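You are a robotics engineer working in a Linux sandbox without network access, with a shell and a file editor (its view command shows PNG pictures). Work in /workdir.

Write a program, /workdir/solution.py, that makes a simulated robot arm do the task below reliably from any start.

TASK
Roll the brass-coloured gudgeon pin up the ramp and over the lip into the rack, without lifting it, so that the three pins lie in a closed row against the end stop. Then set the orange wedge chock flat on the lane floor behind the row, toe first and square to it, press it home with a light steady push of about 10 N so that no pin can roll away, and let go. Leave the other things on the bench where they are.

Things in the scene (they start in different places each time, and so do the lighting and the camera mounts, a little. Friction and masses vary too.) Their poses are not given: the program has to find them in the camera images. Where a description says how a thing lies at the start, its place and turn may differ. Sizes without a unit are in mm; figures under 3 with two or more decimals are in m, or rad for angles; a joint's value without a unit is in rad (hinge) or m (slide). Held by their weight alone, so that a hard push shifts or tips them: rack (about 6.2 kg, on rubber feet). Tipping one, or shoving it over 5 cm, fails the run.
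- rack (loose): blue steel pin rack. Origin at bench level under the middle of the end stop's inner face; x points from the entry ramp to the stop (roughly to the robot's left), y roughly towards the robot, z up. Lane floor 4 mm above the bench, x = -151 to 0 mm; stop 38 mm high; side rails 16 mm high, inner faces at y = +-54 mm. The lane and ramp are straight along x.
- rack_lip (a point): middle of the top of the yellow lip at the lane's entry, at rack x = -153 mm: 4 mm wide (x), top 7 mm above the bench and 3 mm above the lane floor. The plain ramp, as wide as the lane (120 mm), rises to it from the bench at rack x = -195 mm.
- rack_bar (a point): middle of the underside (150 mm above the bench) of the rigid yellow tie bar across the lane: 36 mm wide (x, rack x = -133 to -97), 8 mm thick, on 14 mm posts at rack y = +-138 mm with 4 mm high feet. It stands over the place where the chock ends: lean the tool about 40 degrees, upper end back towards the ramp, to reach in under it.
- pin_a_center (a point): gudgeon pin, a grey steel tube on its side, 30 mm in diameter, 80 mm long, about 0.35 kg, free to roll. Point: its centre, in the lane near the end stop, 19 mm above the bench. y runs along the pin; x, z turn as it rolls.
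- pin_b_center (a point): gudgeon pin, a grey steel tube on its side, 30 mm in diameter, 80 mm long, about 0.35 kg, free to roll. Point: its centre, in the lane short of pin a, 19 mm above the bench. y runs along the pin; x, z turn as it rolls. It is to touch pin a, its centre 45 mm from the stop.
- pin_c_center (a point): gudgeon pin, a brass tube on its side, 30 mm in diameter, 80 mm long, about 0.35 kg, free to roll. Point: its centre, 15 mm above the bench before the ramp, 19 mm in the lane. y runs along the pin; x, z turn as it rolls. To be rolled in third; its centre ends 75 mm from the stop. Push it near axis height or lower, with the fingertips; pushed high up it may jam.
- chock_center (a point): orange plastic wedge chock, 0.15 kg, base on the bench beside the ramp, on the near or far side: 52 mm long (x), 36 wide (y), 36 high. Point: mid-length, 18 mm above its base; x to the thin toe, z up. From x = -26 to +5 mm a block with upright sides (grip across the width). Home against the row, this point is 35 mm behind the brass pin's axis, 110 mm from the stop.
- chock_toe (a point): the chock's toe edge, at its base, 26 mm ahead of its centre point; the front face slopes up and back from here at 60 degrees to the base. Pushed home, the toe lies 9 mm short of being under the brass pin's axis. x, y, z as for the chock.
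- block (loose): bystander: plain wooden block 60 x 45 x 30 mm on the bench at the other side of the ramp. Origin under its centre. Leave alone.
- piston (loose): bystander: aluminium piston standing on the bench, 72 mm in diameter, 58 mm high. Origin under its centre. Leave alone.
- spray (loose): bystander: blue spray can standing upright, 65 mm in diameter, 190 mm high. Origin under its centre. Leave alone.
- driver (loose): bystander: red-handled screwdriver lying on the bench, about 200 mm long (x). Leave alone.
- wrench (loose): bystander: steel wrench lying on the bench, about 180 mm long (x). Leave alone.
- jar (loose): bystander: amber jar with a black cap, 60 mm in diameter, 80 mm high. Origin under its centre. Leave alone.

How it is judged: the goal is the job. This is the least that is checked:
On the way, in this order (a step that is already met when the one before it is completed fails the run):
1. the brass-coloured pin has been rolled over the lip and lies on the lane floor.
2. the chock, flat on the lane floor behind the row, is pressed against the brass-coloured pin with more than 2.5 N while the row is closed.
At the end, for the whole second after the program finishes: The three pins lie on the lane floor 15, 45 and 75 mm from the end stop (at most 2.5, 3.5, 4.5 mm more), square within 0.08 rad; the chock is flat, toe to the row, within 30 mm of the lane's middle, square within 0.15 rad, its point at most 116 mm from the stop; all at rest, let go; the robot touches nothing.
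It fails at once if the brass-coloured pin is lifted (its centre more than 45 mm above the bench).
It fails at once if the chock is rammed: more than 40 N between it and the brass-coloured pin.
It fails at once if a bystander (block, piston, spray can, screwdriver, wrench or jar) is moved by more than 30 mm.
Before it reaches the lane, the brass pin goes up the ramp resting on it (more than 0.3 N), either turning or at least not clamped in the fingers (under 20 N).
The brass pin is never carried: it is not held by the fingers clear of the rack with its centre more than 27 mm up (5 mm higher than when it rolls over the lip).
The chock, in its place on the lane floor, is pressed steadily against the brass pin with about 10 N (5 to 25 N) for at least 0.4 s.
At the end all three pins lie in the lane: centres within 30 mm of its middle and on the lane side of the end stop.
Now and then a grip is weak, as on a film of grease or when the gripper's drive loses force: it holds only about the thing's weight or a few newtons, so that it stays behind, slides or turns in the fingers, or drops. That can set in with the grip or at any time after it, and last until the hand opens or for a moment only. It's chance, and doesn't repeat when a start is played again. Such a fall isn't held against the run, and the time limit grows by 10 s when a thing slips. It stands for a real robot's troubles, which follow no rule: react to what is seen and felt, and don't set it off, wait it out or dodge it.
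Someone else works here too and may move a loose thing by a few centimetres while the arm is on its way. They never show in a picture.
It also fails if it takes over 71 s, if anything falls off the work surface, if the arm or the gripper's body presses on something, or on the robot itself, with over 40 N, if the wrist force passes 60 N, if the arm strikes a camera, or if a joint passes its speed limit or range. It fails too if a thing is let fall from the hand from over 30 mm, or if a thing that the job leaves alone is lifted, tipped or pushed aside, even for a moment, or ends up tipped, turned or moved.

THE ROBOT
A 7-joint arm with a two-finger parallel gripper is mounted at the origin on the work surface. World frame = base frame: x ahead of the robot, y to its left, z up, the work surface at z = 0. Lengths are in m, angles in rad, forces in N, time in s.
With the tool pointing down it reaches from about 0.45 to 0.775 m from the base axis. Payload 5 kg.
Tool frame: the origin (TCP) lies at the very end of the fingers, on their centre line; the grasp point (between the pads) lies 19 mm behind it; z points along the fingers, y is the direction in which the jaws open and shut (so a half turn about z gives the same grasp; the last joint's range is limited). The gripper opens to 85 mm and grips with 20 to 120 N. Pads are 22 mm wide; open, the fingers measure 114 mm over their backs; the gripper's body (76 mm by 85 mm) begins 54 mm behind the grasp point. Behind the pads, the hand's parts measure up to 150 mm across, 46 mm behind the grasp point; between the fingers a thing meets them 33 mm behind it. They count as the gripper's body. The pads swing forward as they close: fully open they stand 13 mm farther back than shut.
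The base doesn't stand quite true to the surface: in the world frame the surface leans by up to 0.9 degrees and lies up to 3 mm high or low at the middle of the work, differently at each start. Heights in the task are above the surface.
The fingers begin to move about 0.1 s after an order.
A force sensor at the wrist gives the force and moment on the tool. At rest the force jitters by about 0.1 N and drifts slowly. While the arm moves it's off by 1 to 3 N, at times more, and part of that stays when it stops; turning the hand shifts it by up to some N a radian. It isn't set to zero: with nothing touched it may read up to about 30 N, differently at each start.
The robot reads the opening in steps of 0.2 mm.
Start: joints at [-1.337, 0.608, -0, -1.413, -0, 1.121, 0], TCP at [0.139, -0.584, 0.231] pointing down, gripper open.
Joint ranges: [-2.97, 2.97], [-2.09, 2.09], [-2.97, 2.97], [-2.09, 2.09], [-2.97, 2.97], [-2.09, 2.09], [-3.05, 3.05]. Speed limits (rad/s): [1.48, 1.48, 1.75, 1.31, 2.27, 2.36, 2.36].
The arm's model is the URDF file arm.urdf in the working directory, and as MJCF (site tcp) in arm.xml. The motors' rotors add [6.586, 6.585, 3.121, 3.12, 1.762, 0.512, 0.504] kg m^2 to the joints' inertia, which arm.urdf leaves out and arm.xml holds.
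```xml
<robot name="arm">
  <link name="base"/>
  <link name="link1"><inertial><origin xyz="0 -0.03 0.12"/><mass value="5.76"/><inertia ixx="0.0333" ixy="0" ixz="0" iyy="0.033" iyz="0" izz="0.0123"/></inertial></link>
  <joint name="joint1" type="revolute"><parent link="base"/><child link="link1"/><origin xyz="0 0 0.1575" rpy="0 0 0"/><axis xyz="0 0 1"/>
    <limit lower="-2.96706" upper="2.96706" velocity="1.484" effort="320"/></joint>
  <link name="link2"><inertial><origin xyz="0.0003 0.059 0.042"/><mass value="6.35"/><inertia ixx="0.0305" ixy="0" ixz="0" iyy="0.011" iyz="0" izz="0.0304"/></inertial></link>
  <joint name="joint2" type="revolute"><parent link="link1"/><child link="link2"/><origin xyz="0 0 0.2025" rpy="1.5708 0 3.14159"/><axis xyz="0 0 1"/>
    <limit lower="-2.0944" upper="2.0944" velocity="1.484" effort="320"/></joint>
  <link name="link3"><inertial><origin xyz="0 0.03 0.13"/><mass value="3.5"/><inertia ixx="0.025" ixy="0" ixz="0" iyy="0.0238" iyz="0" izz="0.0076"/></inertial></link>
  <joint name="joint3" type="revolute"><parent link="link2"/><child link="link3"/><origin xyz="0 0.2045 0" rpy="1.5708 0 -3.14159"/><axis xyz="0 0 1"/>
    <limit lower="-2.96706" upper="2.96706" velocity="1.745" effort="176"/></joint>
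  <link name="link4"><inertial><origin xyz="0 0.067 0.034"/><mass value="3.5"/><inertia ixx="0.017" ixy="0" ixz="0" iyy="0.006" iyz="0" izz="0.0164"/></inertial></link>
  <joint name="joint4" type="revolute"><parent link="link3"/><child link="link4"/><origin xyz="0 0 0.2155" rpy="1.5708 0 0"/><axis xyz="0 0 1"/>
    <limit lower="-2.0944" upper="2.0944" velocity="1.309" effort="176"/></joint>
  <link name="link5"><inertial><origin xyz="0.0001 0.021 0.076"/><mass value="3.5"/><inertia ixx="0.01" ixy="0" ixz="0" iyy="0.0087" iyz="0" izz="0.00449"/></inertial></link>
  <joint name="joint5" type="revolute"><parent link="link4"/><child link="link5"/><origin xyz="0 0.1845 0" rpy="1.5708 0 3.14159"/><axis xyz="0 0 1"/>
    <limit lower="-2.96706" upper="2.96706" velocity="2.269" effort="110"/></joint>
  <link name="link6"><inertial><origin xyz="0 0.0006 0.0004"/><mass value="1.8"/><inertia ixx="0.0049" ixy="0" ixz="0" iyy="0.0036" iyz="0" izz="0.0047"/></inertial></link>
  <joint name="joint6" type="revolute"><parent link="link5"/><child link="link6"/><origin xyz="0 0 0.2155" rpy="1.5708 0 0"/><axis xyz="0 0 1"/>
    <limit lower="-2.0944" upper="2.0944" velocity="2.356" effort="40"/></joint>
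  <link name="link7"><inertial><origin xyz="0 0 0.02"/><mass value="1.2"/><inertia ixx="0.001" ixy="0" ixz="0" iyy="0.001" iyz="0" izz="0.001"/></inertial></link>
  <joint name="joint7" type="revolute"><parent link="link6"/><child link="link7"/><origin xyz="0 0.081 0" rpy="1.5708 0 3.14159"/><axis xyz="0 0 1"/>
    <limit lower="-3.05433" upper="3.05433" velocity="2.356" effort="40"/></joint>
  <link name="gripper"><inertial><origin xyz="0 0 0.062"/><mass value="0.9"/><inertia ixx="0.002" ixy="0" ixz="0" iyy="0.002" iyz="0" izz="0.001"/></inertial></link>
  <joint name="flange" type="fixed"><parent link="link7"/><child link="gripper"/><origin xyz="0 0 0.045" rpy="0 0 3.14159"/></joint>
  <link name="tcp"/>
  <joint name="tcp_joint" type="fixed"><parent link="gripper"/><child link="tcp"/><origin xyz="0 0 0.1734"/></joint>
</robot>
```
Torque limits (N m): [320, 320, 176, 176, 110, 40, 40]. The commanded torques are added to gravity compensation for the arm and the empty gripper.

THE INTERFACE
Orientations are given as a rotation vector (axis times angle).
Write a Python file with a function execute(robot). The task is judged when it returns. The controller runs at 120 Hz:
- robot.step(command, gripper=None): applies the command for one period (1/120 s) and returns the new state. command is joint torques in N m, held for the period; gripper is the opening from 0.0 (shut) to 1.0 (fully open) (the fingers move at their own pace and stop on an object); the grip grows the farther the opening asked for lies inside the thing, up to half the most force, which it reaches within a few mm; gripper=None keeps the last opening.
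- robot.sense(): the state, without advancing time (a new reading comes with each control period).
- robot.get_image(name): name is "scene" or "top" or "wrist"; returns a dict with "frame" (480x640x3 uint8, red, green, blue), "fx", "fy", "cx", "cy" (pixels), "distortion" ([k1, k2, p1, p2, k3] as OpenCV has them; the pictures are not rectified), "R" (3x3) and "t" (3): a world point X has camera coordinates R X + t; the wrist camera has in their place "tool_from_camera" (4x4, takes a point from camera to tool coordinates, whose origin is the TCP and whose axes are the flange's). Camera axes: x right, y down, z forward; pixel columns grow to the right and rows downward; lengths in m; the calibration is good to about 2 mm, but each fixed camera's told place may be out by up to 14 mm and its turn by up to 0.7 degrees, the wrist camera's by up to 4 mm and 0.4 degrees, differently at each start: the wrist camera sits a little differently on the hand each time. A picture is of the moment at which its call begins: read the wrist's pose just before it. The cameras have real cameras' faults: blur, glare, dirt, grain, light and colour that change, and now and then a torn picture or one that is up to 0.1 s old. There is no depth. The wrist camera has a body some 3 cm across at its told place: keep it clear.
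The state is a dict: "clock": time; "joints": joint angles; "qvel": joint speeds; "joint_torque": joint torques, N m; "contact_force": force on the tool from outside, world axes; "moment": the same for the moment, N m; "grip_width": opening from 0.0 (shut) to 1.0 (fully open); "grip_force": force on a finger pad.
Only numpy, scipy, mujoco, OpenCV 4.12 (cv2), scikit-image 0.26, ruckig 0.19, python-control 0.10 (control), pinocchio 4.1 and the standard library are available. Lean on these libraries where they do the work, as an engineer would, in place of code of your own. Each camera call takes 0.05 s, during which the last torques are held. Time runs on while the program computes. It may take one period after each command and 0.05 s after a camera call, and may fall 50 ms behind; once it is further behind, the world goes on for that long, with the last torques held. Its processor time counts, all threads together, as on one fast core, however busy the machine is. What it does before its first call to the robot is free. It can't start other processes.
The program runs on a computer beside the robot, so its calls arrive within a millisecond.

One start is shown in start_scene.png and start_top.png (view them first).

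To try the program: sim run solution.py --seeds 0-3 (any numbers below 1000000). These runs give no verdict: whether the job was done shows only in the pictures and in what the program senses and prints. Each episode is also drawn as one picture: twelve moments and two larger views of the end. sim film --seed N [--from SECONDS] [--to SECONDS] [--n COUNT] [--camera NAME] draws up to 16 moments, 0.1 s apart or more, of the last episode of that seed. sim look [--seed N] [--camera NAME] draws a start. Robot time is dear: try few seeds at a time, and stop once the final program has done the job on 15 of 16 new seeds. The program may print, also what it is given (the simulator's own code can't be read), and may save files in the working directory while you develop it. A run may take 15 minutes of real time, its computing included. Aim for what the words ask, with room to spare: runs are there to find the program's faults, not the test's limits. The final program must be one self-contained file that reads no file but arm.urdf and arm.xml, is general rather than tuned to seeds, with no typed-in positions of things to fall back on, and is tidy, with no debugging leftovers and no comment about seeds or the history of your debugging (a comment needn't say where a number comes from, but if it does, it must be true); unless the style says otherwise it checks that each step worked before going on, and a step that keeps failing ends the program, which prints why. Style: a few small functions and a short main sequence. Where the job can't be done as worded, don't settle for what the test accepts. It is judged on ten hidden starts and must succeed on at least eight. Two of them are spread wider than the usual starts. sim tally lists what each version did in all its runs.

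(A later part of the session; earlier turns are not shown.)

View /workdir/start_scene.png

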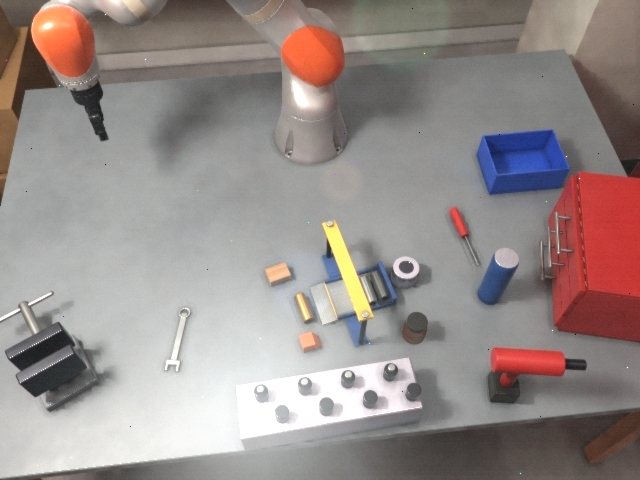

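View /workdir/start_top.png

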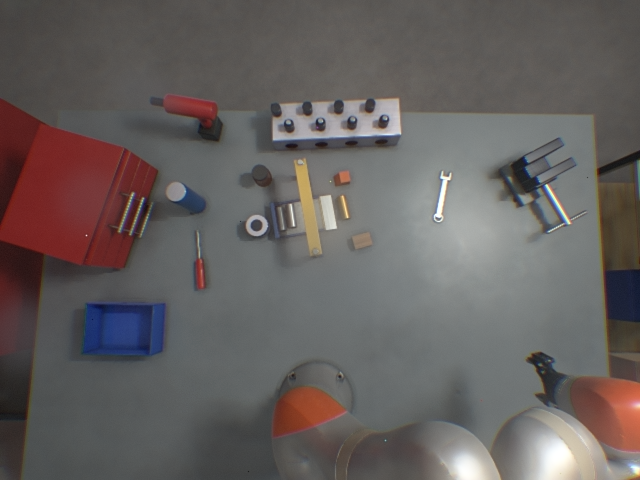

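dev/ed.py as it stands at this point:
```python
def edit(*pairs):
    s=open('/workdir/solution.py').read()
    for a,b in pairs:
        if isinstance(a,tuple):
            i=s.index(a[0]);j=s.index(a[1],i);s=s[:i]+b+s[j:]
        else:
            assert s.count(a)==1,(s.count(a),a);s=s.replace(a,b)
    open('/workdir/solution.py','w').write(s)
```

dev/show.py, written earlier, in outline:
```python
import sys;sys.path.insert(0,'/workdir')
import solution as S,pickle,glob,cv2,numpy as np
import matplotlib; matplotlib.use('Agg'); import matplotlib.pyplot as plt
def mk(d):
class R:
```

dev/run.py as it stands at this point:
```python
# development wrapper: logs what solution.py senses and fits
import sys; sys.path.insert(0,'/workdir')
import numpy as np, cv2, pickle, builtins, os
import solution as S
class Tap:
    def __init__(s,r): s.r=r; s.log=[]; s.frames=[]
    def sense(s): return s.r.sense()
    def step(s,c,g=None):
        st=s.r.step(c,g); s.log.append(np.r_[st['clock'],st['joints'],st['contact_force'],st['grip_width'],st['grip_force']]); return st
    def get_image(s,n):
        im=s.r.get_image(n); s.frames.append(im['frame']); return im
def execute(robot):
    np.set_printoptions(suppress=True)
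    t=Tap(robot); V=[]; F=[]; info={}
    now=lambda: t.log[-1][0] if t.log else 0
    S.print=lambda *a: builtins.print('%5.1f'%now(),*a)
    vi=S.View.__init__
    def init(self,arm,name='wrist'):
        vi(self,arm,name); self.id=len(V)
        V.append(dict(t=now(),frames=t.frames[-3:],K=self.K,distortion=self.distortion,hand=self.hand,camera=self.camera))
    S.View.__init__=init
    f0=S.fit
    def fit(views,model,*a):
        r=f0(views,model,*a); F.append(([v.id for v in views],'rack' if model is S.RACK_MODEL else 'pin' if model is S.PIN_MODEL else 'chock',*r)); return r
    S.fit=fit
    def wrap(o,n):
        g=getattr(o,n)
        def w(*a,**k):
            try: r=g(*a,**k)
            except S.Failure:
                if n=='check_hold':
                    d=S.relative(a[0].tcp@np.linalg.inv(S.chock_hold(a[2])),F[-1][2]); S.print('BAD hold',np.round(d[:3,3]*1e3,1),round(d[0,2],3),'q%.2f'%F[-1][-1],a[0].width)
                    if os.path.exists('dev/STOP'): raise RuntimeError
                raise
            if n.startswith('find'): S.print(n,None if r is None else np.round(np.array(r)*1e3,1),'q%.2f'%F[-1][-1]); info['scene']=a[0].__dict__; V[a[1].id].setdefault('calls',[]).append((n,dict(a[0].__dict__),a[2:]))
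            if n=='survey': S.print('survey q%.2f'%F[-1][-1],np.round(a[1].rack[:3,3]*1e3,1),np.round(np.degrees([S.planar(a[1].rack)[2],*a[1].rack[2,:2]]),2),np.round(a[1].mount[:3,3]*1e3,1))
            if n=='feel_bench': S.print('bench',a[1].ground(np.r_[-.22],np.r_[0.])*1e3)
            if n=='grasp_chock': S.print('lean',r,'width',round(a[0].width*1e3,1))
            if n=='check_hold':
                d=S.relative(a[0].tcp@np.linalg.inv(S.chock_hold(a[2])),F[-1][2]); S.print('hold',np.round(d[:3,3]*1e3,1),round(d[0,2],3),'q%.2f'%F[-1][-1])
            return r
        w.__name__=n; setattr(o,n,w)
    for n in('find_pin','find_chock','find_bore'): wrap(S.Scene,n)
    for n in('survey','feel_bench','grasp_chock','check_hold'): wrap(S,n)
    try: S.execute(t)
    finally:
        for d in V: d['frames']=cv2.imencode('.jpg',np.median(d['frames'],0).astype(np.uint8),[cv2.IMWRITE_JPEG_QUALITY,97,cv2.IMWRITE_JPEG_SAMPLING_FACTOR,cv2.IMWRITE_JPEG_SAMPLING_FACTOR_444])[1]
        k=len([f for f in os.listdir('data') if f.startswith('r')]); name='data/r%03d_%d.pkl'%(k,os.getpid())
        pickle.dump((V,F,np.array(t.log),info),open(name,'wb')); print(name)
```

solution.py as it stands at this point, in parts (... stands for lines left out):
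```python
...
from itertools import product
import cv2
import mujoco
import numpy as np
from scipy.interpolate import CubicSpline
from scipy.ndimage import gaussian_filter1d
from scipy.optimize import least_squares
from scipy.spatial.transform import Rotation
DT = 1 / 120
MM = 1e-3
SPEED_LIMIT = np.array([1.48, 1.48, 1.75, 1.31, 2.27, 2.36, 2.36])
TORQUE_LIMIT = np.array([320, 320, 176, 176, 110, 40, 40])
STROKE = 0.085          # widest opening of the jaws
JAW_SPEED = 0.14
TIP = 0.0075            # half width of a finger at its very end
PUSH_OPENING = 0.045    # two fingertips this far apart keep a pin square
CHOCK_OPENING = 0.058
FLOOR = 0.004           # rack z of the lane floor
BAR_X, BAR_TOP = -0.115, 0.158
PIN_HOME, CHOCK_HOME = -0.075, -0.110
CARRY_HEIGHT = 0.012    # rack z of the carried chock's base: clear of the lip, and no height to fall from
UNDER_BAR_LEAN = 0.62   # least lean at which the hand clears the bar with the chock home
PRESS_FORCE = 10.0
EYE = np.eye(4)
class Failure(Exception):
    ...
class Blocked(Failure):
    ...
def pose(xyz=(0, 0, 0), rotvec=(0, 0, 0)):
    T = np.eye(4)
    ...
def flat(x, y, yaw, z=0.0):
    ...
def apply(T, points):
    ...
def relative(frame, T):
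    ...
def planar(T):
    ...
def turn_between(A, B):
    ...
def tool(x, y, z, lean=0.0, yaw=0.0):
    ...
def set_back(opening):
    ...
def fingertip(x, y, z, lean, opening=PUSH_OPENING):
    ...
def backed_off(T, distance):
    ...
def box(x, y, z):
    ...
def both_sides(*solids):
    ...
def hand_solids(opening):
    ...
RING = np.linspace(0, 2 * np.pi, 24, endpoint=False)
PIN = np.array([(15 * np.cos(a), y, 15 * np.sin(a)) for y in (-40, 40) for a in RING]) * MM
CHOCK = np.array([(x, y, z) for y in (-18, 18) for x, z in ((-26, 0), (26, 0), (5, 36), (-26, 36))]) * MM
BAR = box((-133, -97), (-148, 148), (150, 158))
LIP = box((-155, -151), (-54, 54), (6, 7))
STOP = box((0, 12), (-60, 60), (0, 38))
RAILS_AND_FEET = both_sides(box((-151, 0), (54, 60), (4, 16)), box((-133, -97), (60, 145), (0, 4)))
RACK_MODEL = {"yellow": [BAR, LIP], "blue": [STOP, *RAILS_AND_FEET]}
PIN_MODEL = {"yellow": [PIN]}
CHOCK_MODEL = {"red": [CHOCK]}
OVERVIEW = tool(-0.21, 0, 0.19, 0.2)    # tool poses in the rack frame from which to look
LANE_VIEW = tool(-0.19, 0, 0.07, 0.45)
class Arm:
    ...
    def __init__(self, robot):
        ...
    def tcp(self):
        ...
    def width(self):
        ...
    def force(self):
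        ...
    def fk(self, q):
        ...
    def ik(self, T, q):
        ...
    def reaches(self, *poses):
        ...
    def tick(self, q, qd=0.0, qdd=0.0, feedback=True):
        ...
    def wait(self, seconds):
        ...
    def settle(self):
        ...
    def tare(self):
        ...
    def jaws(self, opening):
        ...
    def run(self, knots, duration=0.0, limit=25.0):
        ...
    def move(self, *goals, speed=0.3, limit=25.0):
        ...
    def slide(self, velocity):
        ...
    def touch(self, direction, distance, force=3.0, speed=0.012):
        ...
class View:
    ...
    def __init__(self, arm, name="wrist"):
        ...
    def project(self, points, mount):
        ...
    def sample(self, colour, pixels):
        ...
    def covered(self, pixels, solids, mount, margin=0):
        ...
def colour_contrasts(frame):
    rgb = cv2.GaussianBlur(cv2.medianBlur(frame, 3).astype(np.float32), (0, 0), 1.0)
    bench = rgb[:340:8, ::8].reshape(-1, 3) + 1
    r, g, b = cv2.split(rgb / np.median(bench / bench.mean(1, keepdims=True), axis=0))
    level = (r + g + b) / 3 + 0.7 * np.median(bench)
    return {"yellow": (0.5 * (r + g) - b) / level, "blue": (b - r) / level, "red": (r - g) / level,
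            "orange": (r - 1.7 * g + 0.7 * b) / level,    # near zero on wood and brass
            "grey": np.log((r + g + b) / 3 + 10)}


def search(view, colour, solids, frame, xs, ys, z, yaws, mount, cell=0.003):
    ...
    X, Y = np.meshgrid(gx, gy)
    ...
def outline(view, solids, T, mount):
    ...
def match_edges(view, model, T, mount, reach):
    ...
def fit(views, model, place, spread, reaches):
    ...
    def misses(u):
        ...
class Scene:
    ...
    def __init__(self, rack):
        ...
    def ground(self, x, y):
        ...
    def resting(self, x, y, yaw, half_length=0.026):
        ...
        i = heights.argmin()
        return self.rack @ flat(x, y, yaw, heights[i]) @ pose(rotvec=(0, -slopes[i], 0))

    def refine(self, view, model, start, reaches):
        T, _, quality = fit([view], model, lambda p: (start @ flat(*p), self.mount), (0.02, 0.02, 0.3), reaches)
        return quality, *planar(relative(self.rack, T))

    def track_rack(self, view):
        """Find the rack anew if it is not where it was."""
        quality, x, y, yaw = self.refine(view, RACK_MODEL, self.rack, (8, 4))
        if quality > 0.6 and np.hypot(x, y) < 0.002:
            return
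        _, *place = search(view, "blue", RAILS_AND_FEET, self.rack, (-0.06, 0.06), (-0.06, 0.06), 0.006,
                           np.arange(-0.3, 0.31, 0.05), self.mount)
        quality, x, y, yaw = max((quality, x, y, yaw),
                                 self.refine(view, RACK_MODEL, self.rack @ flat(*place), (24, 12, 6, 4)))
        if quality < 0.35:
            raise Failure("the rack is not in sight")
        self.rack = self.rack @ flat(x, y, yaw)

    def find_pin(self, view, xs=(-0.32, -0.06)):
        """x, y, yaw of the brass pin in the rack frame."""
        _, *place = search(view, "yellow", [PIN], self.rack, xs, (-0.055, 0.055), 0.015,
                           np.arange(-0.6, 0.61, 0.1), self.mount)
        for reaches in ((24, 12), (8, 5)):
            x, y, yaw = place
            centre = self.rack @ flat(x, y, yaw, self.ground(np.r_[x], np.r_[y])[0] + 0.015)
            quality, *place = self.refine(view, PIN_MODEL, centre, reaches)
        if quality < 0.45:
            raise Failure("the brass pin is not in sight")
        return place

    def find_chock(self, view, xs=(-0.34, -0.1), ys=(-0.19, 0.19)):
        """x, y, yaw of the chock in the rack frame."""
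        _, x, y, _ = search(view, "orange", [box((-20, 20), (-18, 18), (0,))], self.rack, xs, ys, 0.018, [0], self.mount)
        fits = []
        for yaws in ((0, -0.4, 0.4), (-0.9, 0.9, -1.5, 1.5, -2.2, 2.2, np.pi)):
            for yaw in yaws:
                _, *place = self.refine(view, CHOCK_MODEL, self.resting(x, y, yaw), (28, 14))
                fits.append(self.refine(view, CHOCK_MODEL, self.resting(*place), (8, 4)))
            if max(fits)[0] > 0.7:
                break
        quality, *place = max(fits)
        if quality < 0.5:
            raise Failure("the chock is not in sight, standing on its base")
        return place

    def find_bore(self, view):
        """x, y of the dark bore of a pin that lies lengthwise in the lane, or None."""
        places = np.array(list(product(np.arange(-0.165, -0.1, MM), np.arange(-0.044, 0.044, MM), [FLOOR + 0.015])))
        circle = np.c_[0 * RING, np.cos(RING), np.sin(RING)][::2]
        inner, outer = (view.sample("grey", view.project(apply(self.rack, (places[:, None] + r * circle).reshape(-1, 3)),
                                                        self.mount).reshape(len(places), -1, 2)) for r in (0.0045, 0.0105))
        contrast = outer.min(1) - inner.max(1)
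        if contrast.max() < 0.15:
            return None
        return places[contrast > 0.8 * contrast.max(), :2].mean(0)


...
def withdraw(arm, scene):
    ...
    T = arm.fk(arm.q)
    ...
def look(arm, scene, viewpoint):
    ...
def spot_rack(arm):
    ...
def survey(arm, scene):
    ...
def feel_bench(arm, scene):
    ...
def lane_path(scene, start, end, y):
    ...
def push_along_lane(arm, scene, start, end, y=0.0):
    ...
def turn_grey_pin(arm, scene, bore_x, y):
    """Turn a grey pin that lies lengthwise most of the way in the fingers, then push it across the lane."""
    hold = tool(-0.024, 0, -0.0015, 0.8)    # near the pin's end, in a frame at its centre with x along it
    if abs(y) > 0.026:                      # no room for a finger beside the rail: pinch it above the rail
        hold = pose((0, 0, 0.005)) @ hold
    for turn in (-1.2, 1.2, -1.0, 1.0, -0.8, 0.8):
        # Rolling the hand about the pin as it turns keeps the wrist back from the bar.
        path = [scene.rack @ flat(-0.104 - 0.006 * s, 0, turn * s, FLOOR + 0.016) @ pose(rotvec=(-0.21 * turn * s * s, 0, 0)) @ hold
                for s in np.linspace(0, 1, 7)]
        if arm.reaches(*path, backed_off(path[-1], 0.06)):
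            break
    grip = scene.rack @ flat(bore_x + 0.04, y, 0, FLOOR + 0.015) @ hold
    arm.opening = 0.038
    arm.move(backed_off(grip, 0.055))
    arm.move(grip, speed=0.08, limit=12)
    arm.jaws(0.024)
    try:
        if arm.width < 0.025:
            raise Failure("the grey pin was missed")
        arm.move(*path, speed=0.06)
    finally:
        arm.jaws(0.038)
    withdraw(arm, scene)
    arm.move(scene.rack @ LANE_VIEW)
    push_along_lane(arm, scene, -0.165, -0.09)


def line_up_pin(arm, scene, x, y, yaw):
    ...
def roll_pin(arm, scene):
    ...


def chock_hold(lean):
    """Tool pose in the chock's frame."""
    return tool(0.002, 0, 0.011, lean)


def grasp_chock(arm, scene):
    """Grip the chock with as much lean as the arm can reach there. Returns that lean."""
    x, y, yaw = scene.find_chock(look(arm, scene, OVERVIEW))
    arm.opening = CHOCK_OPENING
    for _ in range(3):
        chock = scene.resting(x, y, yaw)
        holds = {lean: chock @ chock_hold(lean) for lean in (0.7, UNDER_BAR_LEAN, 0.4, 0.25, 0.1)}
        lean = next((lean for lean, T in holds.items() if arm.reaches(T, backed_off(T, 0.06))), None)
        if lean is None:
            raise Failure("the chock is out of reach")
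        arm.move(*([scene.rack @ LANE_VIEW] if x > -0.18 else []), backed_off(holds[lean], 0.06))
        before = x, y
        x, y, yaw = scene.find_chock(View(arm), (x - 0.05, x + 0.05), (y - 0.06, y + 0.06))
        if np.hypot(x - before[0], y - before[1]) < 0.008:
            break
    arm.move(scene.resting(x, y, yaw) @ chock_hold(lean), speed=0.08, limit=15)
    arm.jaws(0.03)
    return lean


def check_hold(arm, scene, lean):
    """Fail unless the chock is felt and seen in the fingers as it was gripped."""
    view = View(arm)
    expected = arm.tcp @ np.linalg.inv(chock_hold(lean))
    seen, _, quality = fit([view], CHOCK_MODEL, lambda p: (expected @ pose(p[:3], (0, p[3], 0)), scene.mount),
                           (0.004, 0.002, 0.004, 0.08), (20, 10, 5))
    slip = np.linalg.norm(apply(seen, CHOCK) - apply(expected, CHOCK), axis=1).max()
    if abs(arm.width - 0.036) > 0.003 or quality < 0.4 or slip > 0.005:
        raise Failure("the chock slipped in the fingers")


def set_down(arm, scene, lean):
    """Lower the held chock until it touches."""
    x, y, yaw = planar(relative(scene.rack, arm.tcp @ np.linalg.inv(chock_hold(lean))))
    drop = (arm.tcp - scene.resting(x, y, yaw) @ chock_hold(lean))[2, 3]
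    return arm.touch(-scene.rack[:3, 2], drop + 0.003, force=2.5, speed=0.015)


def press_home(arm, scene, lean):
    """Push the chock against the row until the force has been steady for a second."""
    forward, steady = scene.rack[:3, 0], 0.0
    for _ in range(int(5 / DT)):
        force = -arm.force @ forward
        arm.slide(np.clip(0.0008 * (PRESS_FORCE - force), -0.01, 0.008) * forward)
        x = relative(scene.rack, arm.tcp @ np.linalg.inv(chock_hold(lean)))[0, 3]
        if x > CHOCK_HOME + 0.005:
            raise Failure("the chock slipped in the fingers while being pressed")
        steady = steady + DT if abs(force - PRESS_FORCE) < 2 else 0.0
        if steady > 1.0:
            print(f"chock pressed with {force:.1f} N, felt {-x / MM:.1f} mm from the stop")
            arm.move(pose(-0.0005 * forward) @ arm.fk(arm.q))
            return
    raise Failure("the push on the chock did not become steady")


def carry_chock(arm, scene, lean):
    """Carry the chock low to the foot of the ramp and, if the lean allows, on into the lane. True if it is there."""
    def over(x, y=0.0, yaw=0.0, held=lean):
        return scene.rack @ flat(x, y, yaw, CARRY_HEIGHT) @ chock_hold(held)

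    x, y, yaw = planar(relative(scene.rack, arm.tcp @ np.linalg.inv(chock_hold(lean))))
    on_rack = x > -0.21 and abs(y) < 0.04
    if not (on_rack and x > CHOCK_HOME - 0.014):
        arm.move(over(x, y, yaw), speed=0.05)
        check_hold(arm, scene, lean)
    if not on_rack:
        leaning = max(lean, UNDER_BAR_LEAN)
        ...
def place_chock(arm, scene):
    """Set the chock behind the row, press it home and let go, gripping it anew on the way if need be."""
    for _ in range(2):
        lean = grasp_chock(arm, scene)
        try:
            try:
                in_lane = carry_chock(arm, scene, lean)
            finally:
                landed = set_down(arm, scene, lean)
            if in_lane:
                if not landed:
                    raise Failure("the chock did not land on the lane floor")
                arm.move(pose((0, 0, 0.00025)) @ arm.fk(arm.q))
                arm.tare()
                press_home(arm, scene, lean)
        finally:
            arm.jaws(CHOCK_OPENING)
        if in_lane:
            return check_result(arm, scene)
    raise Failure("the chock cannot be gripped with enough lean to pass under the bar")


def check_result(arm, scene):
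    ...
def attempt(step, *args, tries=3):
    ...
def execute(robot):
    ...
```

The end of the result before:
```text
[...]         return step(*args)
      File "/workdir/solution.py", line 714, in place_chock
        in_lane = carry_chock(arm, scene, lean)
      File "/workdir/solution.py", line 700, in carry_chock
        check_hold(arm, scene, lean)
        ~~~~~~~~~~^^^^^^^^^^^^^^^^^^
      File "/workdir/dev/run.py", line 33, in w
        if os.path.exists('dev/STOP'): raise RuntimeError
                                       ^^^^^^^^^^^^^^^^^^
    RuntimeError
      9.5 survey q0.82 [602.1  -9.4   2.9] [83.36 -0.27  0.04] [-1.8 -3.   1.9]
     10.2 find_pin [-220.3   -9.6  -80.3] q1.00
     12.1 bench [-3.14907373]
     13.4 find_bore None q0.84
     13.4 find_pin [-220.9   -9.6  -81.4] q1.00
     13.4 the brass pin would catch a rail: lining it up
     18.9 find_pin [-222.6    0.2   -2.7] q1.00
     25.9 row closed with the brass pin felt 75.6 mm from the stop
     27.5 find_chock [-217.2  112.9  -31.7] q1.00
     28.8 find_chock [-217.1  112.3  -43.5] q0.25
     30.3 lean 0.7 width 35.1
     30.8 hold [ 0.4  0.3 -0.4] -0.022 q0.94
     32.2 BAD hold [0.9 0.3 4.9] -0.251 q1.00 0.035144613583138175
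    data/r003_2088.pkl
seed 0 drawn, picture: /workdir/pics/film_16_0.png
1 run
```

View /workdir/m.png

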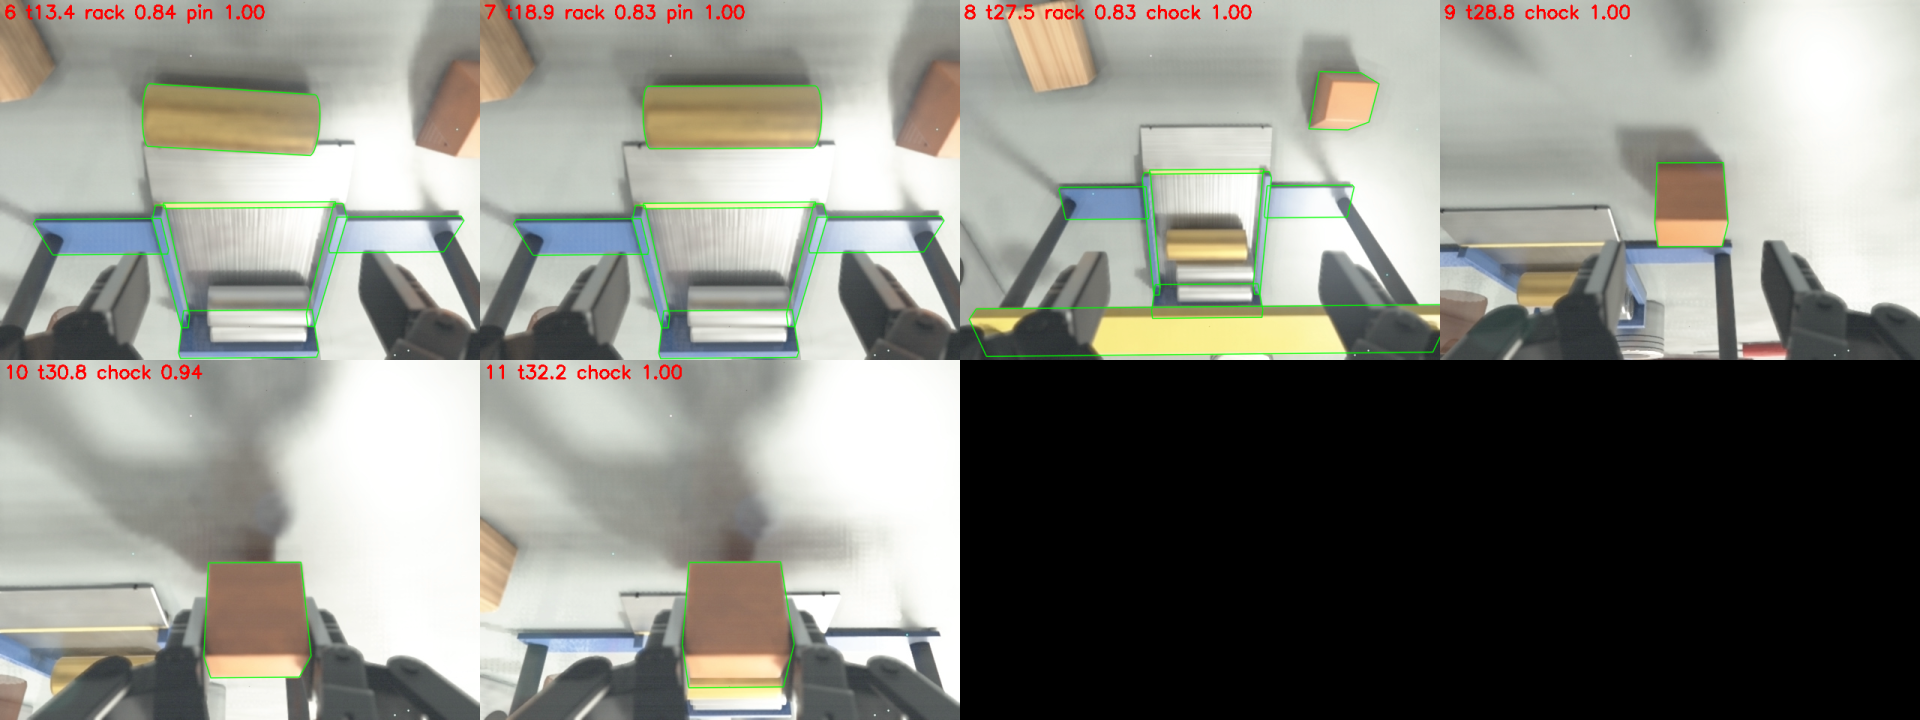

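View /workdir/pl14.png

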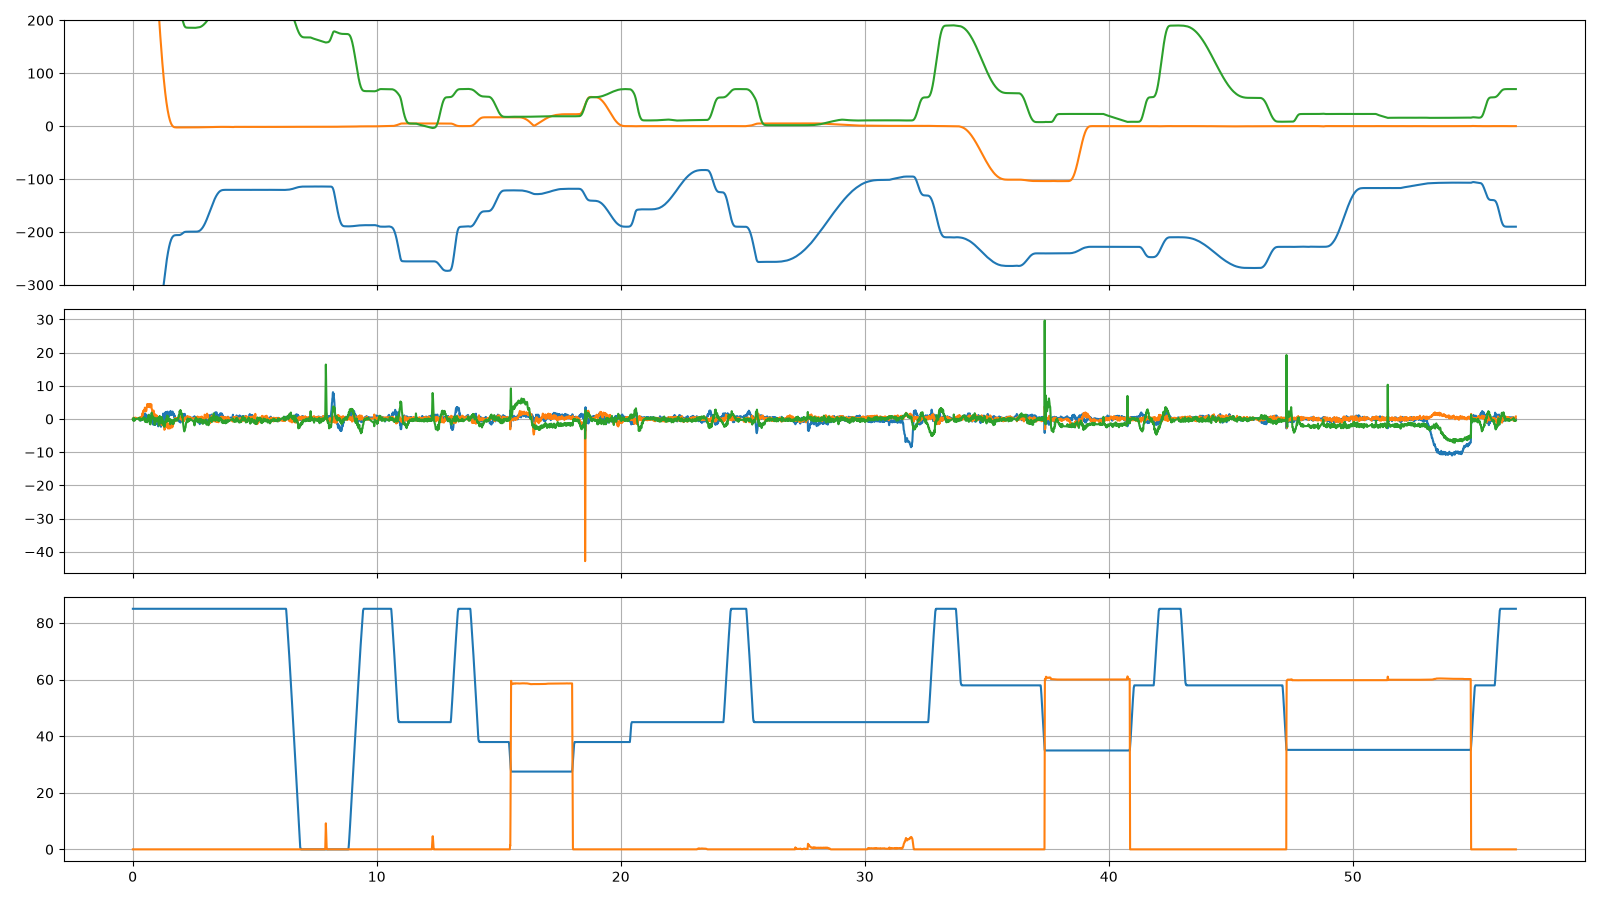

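```bash
cd /workdir; wc -l solution.py; python - <<'E'
import sys;sys.path.insert(0,'dev')
from ed import edit
edit(
('''"blue": (b - r) / level, "red": (r - g) / level,
''','''"blue": (b - r) / level,
            "red": (r - 1.35 * g + 0.35 * b) / level,     # near zero on brass
'''),
("# near zero on wood and brass","# near zero on wood"),
("""    for turn in (-1.2, 1.2, -1.0, 1.0, -0.8, 0.8):""","""    for turn in (-1.2, 1.2, -1.0, 1.0, -0.8, 0.8):"""),
("""        arm.jaws(0.038)
    withdraw(arm, scene)
""","""        arm.jaws(0.038)
        arm.move(arm.fk(arm.q) @ np.linalg.inv(hold) @ pose((0, 0, 0.014)) @ hold, speed=0.05)
    withdraw(arm, scene)
"""),
(("def grasp_chock","    arm.opening = CHOCK_OPENING"),'''def grasp_chock(arm, scene, x, y, yaw):
    """Grip the chock, last known at x, y, yaw, with as much lean as the arm can reach there. Returns that lean."""
'''),
(("    seen, _, quality = fit([view], CHOCK_MODEL","    slip = np"),'''    for reaches in ((6, 4), (20, 10, 4)):
        seen, _, quality = fit([view], CHOCK_MODEL, lambda p: (expected @ pose(p[:3], (0, p[3], 0)), scene.mount),
                               (0.004, 0.002, 0.004, 0.08), reaches)
        if quality > 0.85:
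            break
'''),
(("def press_home","        x = relative(scene.rack, arm.tcp"),'''def press_home(arm, scene, lean):
    """Keeping the chock lightly on the floor, push it against the row until the force has been steady for a second."""
    forward, up, steady = scene.rack[:3, 0], scene.rack[:3, 2], 0.0
    for _ in range(int(5 / DT)):
        force = -arm.force @ forward
        arm.slide(np.clip(0.001 * (PRESS_FORCE - force), -0.01, 0.008) * forward
                  + np.clip(0.0005 * (arm.force @ up - 1.0), -0.001, 0.003) * up)
'''),
("CHOCK_HOME + 0.005","CHOCK_HOME + 0.006"),
("""    for _ in range(2):
        lean = grasp_chock(arm, scene)
""","""    place = scene.find_chock(look(arm, scene, OVERVIEW))
    for _ in range(2):
        lean = grasp_chock(arm, scene, *place)
"""),
("""                arm.move(pose((0, 0, 0.00025)) @ arm.fk(arm.q))
                arm.tare()
""",""),
("""            return check_result(arm, scene)
""","""            return check_result(arm, scene)
        place = planar(held_chock(arm, scene, lean))
        withdraw(arm, scene)
"""),
("def grasp_chock",'''def held_chock(arm, scene, lean):
    """Pose in the rack frame of a chock that has not slipped since it was gripped."""
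    return relative(scene.rack, arm.tcp @ np.linalg.inv(chock_hold(lean)))


def grasp_chock'''),
("    expected = arm.tcp @ np.linalg.inv(chock_hold(lean))\n","    expected = scene.rack @ held_chock(arm, scene, lean)\n"),
("x = relative(scene.rack, arm.tcp @ np.linalg.inv(chock_hold(lean)))[0, 3]","x = held_chock(arm, scene, lean)[0, 3]"),
)
s=open('solution.py').read().replace("planar(relative(scene.rack, arm.tcp @ np.linalg.inv(chock_hold(lean))))","planar(held_chock(arm, scene, lean))");open('solution.py','w').write(s)
E
cat > dev/h.py <<'E'
import sys;sys.path.insert(0,'dev')
from show import *
from solution import *
np.set_printoptions(precision=2,suppress=True)
for f in sorted(glob.glob('data/r00[23]*')):
    V,F,L,info=pickle.load(open(f,'rb'));sc=Scene(EYE);sc.__dict__.update(info['scene'])
    for i,d in enumerate(V):
        fs=[x for x in F if x[0]==[i] and x[1]=='chock']
        if not fs:continue
        v=mk(d)
        if d.get('calls'):
            n,s,a=d['calls'][0];print(i,'find',np.array(sc.find_chock(v,*a))*1e3,end=' ')
        else:
            prev=[x for x in F if x[1]=='chock' and x[0]==[i]][0][2]
            T,_,q=fit([v],CHOCK_MODEL,lambda p:(prev@pose(p[:3],(0,p[3],0)),sc.mount),(.004,.002,.004,.08),(20,10,4));D=relative(prev,T);print(i,'hold',D[:3,3]*1e3,round(D[0,2],3),q,end=' ')
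        v.hand=v.hand+[apply(max(fs,key=lambda x:x[-1])[2],CHOCK)]
        print('rack',np.array(sc.refine(v,RACK_MODEL,sc.rack,(8,4)))*[1,1e3,1e3,1])
E
python dev/h.py
```

```text
758 solution.py
8 find [-241.69 -103.95 -122.86] rack [ 0.88 -0.15  1.23 -0.02]
9 find [-242.14 -103.61 -124.9 ] rack [ 0.92 -1.13  1.53 -0.02]
10 hold [-0.2  -0.03  0.  ] 0.008 1.0 rack [ 0.9  -0.9   0.68 -0.03]
11 hold [ 0.24 -0.02 -0.28] -0.004 1.0 rack [ 0.1  -1.35  2.4  -0.01]
12 find [-230.27   -0.19    2.86] rack [ 0.88 -0.23  1.17 -0.02]
13 find [-230.01   -0.04   -2.85] rack [ 0.72 -1.05  1.14 -0.02]
14 hold [-0.03  0.02  0.04] -0.001 1.0 rack [ 0.91 -1.44  2.07 -0.01]
15 hold [ 0.02 -0.    0.05] -0.002 1.0 rack [ 0.9  -2.2   1.83 -0.01]
16 hold [-0.3   0.01  0.06] 0.001 1.0 rack [ 0.83 -0.11  0.11 -0.02]
17 find [-111.45    0.3   -52.6 ] rack [ 0.78 -0.09  0.75 -0.02]
8 find [-217.21  112.96  -34.14] rack [ 0.84 -0.17 -0.03  0.  ]
9 find [-217.76  111.12 3010.95] rack [ 0.88 -1.76  0.03 -0.01]
10 hold [-0.19 -0.01  0.05] 0.002 0.875 rack [ 0.91 -0.57  2.04  0.01]
11 hold [-0.02 -0.01 -0.07] 0.003 1.0 rack [ 0.7  -0.49  0.11 -0.01]
```

```bash
cd /workdir; python - <<'E'
import sys;sys.path.insert(0,'dev')
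from ed import edit
edit(
(("    def track_rack","    def find_pin"),'''    def track_rack(self, view, tolerance=0.0025):
        """Follow the rack if either end of its lane is seen to have moved."""
        quality, x, y, yaw = self.refine(view, RACK_MODEL, self.rack, (8, 4))
        if quality < 0.65:
            _, *place = search(view, "blue", RAILS_AND_FEET, self.rack, (-0.06, 0.06), (-0.06, 0.06), 0.006,
                               np.arange(-0.3, 0.31, 0.05), self.mount)
            quality, x, y, yaw = max((quality, x, y, yaw),
                                     self.refine(view, RACK_MODEL, self.rack @ flat(*place), (24, 12, 6, 4)))
        if quality < 0.35:
            raise Failure("the rack is not in sight")
        if max(abs(x), abs(y), abs(y - 0.15 * yaw)) > tolerance:
            self.rack = self.rack @ flat(x, y, yaw)

'''),
(("    def find_chock","    def find_bore"),'''    def find_chock(self, view, xs=(-0.34, -0.1), ys=(-0.19, 0.19), likely_yaw=0.0):
        """x, y, yaw of the chock in the rack frame. Its outline is much alike from both ends, so near turns go first."""
        _, x, y, _ = search(view, "orange", [box((-20, 20), (-18, 18), (0,))], self.rack, xs, ys, 0.018, [0], self.mount)
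        starts = [*product((0, -0.4, 0.4), (0, 0.015, -0.015)), *product((-0.9, 0.9, -1.5, 1.5, -2.2, 2.2, np.pi), (0,))]
        best = (0.0,)
        for turn, shift in starts:
            if best[0] > (0.9 if abs(turn) < 0.5 else 0.6):
                break
            _, *place = self.refine(view, CHOCK_MODEL, self.resting(x + shift, y, likely_yaw + turn), (28, 14))
            best = max(best, self.refine(view, CHOCK_MODEL, self.resting(*place), (8, 4)))
        if best[0] < 0.5:
            raise Failure("the chock is not in sight, standing on its base")
        return best[1:]

'''),
("(y - 0.06, y + 0.06))","(y - 0.06, y + 0.06), yaw)"),
('''as it was gripped."""
    view''','''as it was gripped. Returns the view."""
    view'''),
('''        raise Failure("the chock slipped in the fingers")
''','''        raise Failure("the chock slipped in the fingers")
    view.hand.append(apply(seen, CHOCK))
    return view
'''),
("""        check_hold(arm, scene, lean)
        if lean < UNDER_BAR_LEAN:
            return False
""","""        view = check_hold(arm, scene, lean)
        if lean < UNDER_BAR_LEAN:
            return False
        scene.track_rack(view, tolerance=0.005)
"""),
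)
E
python dev/h.py; rm dev/STOP; sed -i 's/    def wrap(o,n):/    tr=S.Scene.track_rack\n    def track(self,*a,**k):\n        r=self.rack;tr(self,*a,**k)\n        if r is not self.rack or F[-1][-1]<.65: S.print("rack",np.round(np.array(S.planar(S.relative(r,self.rack)))*1e3,1),"q%.2f"%F[-1][-1])\n    S.Scene.track_rack=track\n    def wrap(o,n):/' dev/run.py; sim run dev/run.py --seeds 0,1,2,16
```

```text
8 find [-241.7  -103.97 -122.22] rack [ 0.88 -0.15  1.23 -0.02]
9 find [-242.15 -103.69 -126.45] rack [ 0.92 -1.13  1.53 -0.02]
10 hold [-0.2  -0.03  0.  ] 0.008 1.0 rack [ 0.9  -0.9   0.68 -0.03]
11 hold [ 0.24 -0.02 -0.28] -0.004 1.0 rack [ 0.1  -1.35  2.4  -0.01]
12 find [-230.27   -0.19    2.86] rack [ 0.88 -0.23  1.17 -0.02]
13 find [-230.01   -0.04   -2.85] rack [ 0.72 -1.05  1.14 -0.02]
14 hold [-0.03  0.02  0.04] -0.001 1.0 rack [ 0.91 -1.44  2.07 -0.01]
15 hold [ 0.02 -0.    0.05] -0.002 1.0 rack [ 0.9  -2.2   1.83 -0.01]
16 hold [-0.3   0.01  0.06] 0.001 1.0 rack [ 0.83 -0.11  0.11 -0.02]
17 find [-111.46    0.29  -52.8 ] rack [ 0.78 -0.09  0.75 -0.02]
8 find [-217.21  112.96  -34.08] rack [ 0.84 -0.17 -0.03  0.  ]
9 find [-217.12  112.41  -40.44] rack [ 0.88 -1.76  0.03 -0.01]
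10 hold [-0.19 -0.01  0.05] 0.002 0.875 rack [ 0.91 -0.57  2.04  0.01]
11 hold [-0.02 -0.01 -0.07] 0.003 1.0 rack [ 0.7  -0.49  0.11 -0.01]
seed 0: ran (41.4 s, 0.27 s of it while the program computed)
  peaks (forces smoothed over 0.04 s; joint_speed as a share of its limit): {'wrist_N': 11.54, 'joint_speed': 0.79}
  printed:
      2.3 rack [ 6.1 12.8 -1.2] q0.50
      9.5 survey q0.82 [602.1  -9.4   2.9] [83.36 -0.27  0.04] [-1.8 -3.   1.9]
     10.2 find_pin [-220.3   -9.6  -81.7] q1.00
     12.1 bench [-3.14901488]
     13.4 find_bore None q0.83
     13.4 find_pin [-220.9   -9.6  -79.9] q1.00
     13.4 the brass pin would catch a rail: lining it up
     18.9 find_pin [-222.6    0.1   -4.6] q1.00
     25.8 row closed with the brass pin felt 75.6 mm from the stop
     27.5 find_chock [-217.3  112.9  -37.2] q1.00
     28.8 find_chock [-217.1  112.3  -43.5] q1.00
     30.3 lean 0.7 width 35.1
     30.8 hold [ 0.4  0.  -0.3] -0.037 q0.90
     32.2 hold [0.3 0.1 1. ] -0.078 q0.85
     34.1 hold [ 0.4  0.2 -0.6] -0.012 q1.00
     37.5 chock pressed with 10.2 N, felt 107.9 mm from the stop
     39.6 find_chock [-108.8    0.1    1.9] q1.00
     39.6 chock seen 108.8 mm from the stop, 0.1 mm off the middle, turned 0.002 rad
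     39.6 done
    data/r004_4535.pkl
seed 1: ran (44.2 s, 0.37 s of it while the program computed)
  peaks (forces smoothed over 0.04 s; joint_speed as a share of its limit): {'wrist_N': 11.66, 'joint_speed': 0.79}
  printed:
      2.8 rack [-18.5  -5.  -19.3] q0.58
     10.1 survey q0.79 [549.3 117.5  -0.8] [110.11  -0.64   0.75] [ 2.6 -2.2  1.8]
     10.8 find_pin [-230.2    6.2  -13.4] q0.60
     12.8 bench [-3.11782225]
     14.1 find_bore None q0.80
     14.1 find_pin [-229.6    5.5  -18.3] q0.86
     21.4 row closed with the brass pin felt 75.5 mm from the stop
     23.0 find_chock [-225.  -115.5 -153.9] q1.00
     25.4 find_chock [-225.4 -116.1 -131.5] q1.00
     26.9 lean 0.4 width 34.9
     27.4 hold [ 1.3  0.1 -1.2] -0.043 q1.00
     29.0 hold [ 1.8 -0.4 -1.9] -0.032 q1.00
     32.4 find_chock [-228.9    0.1    3.2] q1.00
     33.9 lean 0.7 width 35.1
     34.5 hold [1.8 0.1 0.4] -0.087 q0.96
     35.1 hold [ 1.8 -0.1  0.8] -0.094 q1.00
     37.1 hold [ 1.5 -0.6 -0.8] -0.016 q0.98
     40.3 chock pressed with 10.4 N, felt 109.2 mm from the stop
     42.3 find_chock [-109.5   -0.2    0.2] q1.00
     42.3 chock seen 109.5 mm from the stop, -0.2 mm off the middle, turned 0.000 rad
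     42.3 done
    data/r005_4536.pkl
seed 2: stopped at 71.00 s: out of time (71.0 s, 1.02 s of it while the program computed)
  peaks (forces smoothed over 0.04 s; joint_speed as a share of its limit): {'wrist_N': 11.26, 'joint_speed': 0.79}
  printed:
      2.7 rack [ -2.5  12.5 -27.4] q0.59
     10.2 survey q0.87 [535.5 162.9   1.5] [85.47 -0.18 -0.07] [-0.1 -3.4  0.2]
     10.8 find_pin [-228.2    2.5   30. ] q0.84
     12.8 bench [-3.4284604]
     14.2 find_bore None q0.86
     14.2 find_pin [-227.6    3.3   30. ] q0.99
     21.3 row closed with the brass pin felt 75.7 mm from the stop
     23.1 find_chock [-248.8 -112.3 -204.3] q1.00
     24.6 find_chock [-247.8 -112.4 -186.5] q0.94
     26.1 lean 0.7 width 35.1
     26.7 hold [ 1.   0.2 -0.3] -0.041 q0.88
     28.0 hold [1.1 0.2 0.1] -0.068 q0.91
     28.0 rack [ -6.7  -0.6 -18.9] q0.34
     30.0 hold [ 3.5  0.5 -1.4] -0.039 q0.98
     33.0 place_chock: the chock slipped in the fingers while being pressed
     34.7 rack [ 6.5  0.5 17.4] q0.89
     34.7 find_chock [-110.3    0.6  -15.6] q0.18
     36.3 find_chock [-106.4   -0.8 -133.5] q0.70
     37.9 lean 0.7 width 35.1
     38.6 hold [-2.7  0.2 -1.6] 0.001 q1.00
     41.7 place_chock: the chock slipped in the fingers while being pressed
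     43.5 find_chock [-108.3   -0.    14.9] q0.36
     45.0 find_chock [-108.4   -0.2  -10.6] q0.77
     46.6 lean 0.7 width 35.1
     47.1 hold [ 2.1  0.4 -1. ] -0.046 q1.00
     50.5 chock pressed with 10.1 N, felt 107.3 mm from the stop
     52.7 find_chock [ -98.9   -1.9 -110.3] q0.67
     52.7 chock seen 98.9 mm from the stop, -1.9 mm off the middle, turned -0.110 rad
     52.7 place_chock: the chock is not home
     53.9 find_chock [ -88.8   -1.6 -102.9] q0.27
     55.5 find_chock [-104.1    0.8   47.1] q0.74
     56.9 find_chock [-107.9    0.2   -1.8] q0.69
     58.5 lean 0.7 width 35.1
     59.0 hold [ 2.   0.3 -1.1] -0.048 q1.00
     62.5 chock pressed with 10.3 N, felt 107.2 mm from the stop
     64.7 find_chock [ -98.9   -1.7 -107.3] q0.69
     64.7 chock seen 98.9 mm from the stop, -1.7 mm off the middle, turned -0.107 rad
     64.7 place_chock: the chock is not home
     65.9 find_chock [-99.5  -0.1  -3.2] q0.42
     67.4 find_chock [-107.4    0.5    7.4] q0.82
     68.9 lean 0.7 width 35.1
     69.4 hold [ 1.4  0.3 -1.2] -0.041 q1.00
    data/r007_4538.pkl
seed 16: ran (49.73 s, 0.32 s of it while the program computed)
  peaks (forces smoothed over 0.04 s; joint_speed as a share of its limit): {'wrist_N': 10.88, 'joint_speed': 0.79}
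  printed:
      2.6 rack [11.4 -4.7 -4.6] q0.59
      9.8 survey q0.73 [514.3 129.5   2. ] [93.   -1.04  0.2 ] [ 0.7 -2.6  2.6]
     10.5 find_pin [-230.7    4.5  118.6] q0.88
     12.5 bench [-2.43138636]
     13.9 find_bore [-135.2   28.4] q0.73
     13.9 a grey pin lies lengthwise in the lane: turning it
     26.6 find_bore None q0.74
     26.6 find_pin [-232.3    3.7  115.5] q0.98
     33.9 row closed with the brass pin felt 75.7 mm from the stop
     35.6 find_chock [-212.6 -115.9 -144.4] q1.00
     37.3 find_chock [-212.9 -115.7 -121.8] q1.00
     38.8 lean 0.7 width 34.9
     39.4 hold [ 0.5  0.1 -0.9] 0.002 q1.00
     40.7 hold [ 0.  -0.1 -0.7] 0.009 q1.00
     42.7 hold [ 1.6  0.6 -1.1] -0.003 q1.00
     45.8 chock pressed with 10.2 N, felt 109.2 mm from the stop
     47.9 find_chock [-111.5    0.1  -15. ] q0.86
     47.9 chock seen 111.5 mm from the stop, 0.1 mm off the middle, turned -0.015 rad
     47.9 done
    data/r006_4540.pkl
seed 0 drawn, picture: /workdir/pics/film_20_0.png
seed 1 drawn, picture: /workdir/pics/film_20_1.png
seed 2 drawn, picture: /workdir/pics/film_20_2.png
seed 16 drawn, picture: /workdir/pics/film_20_16.png
4 run
```

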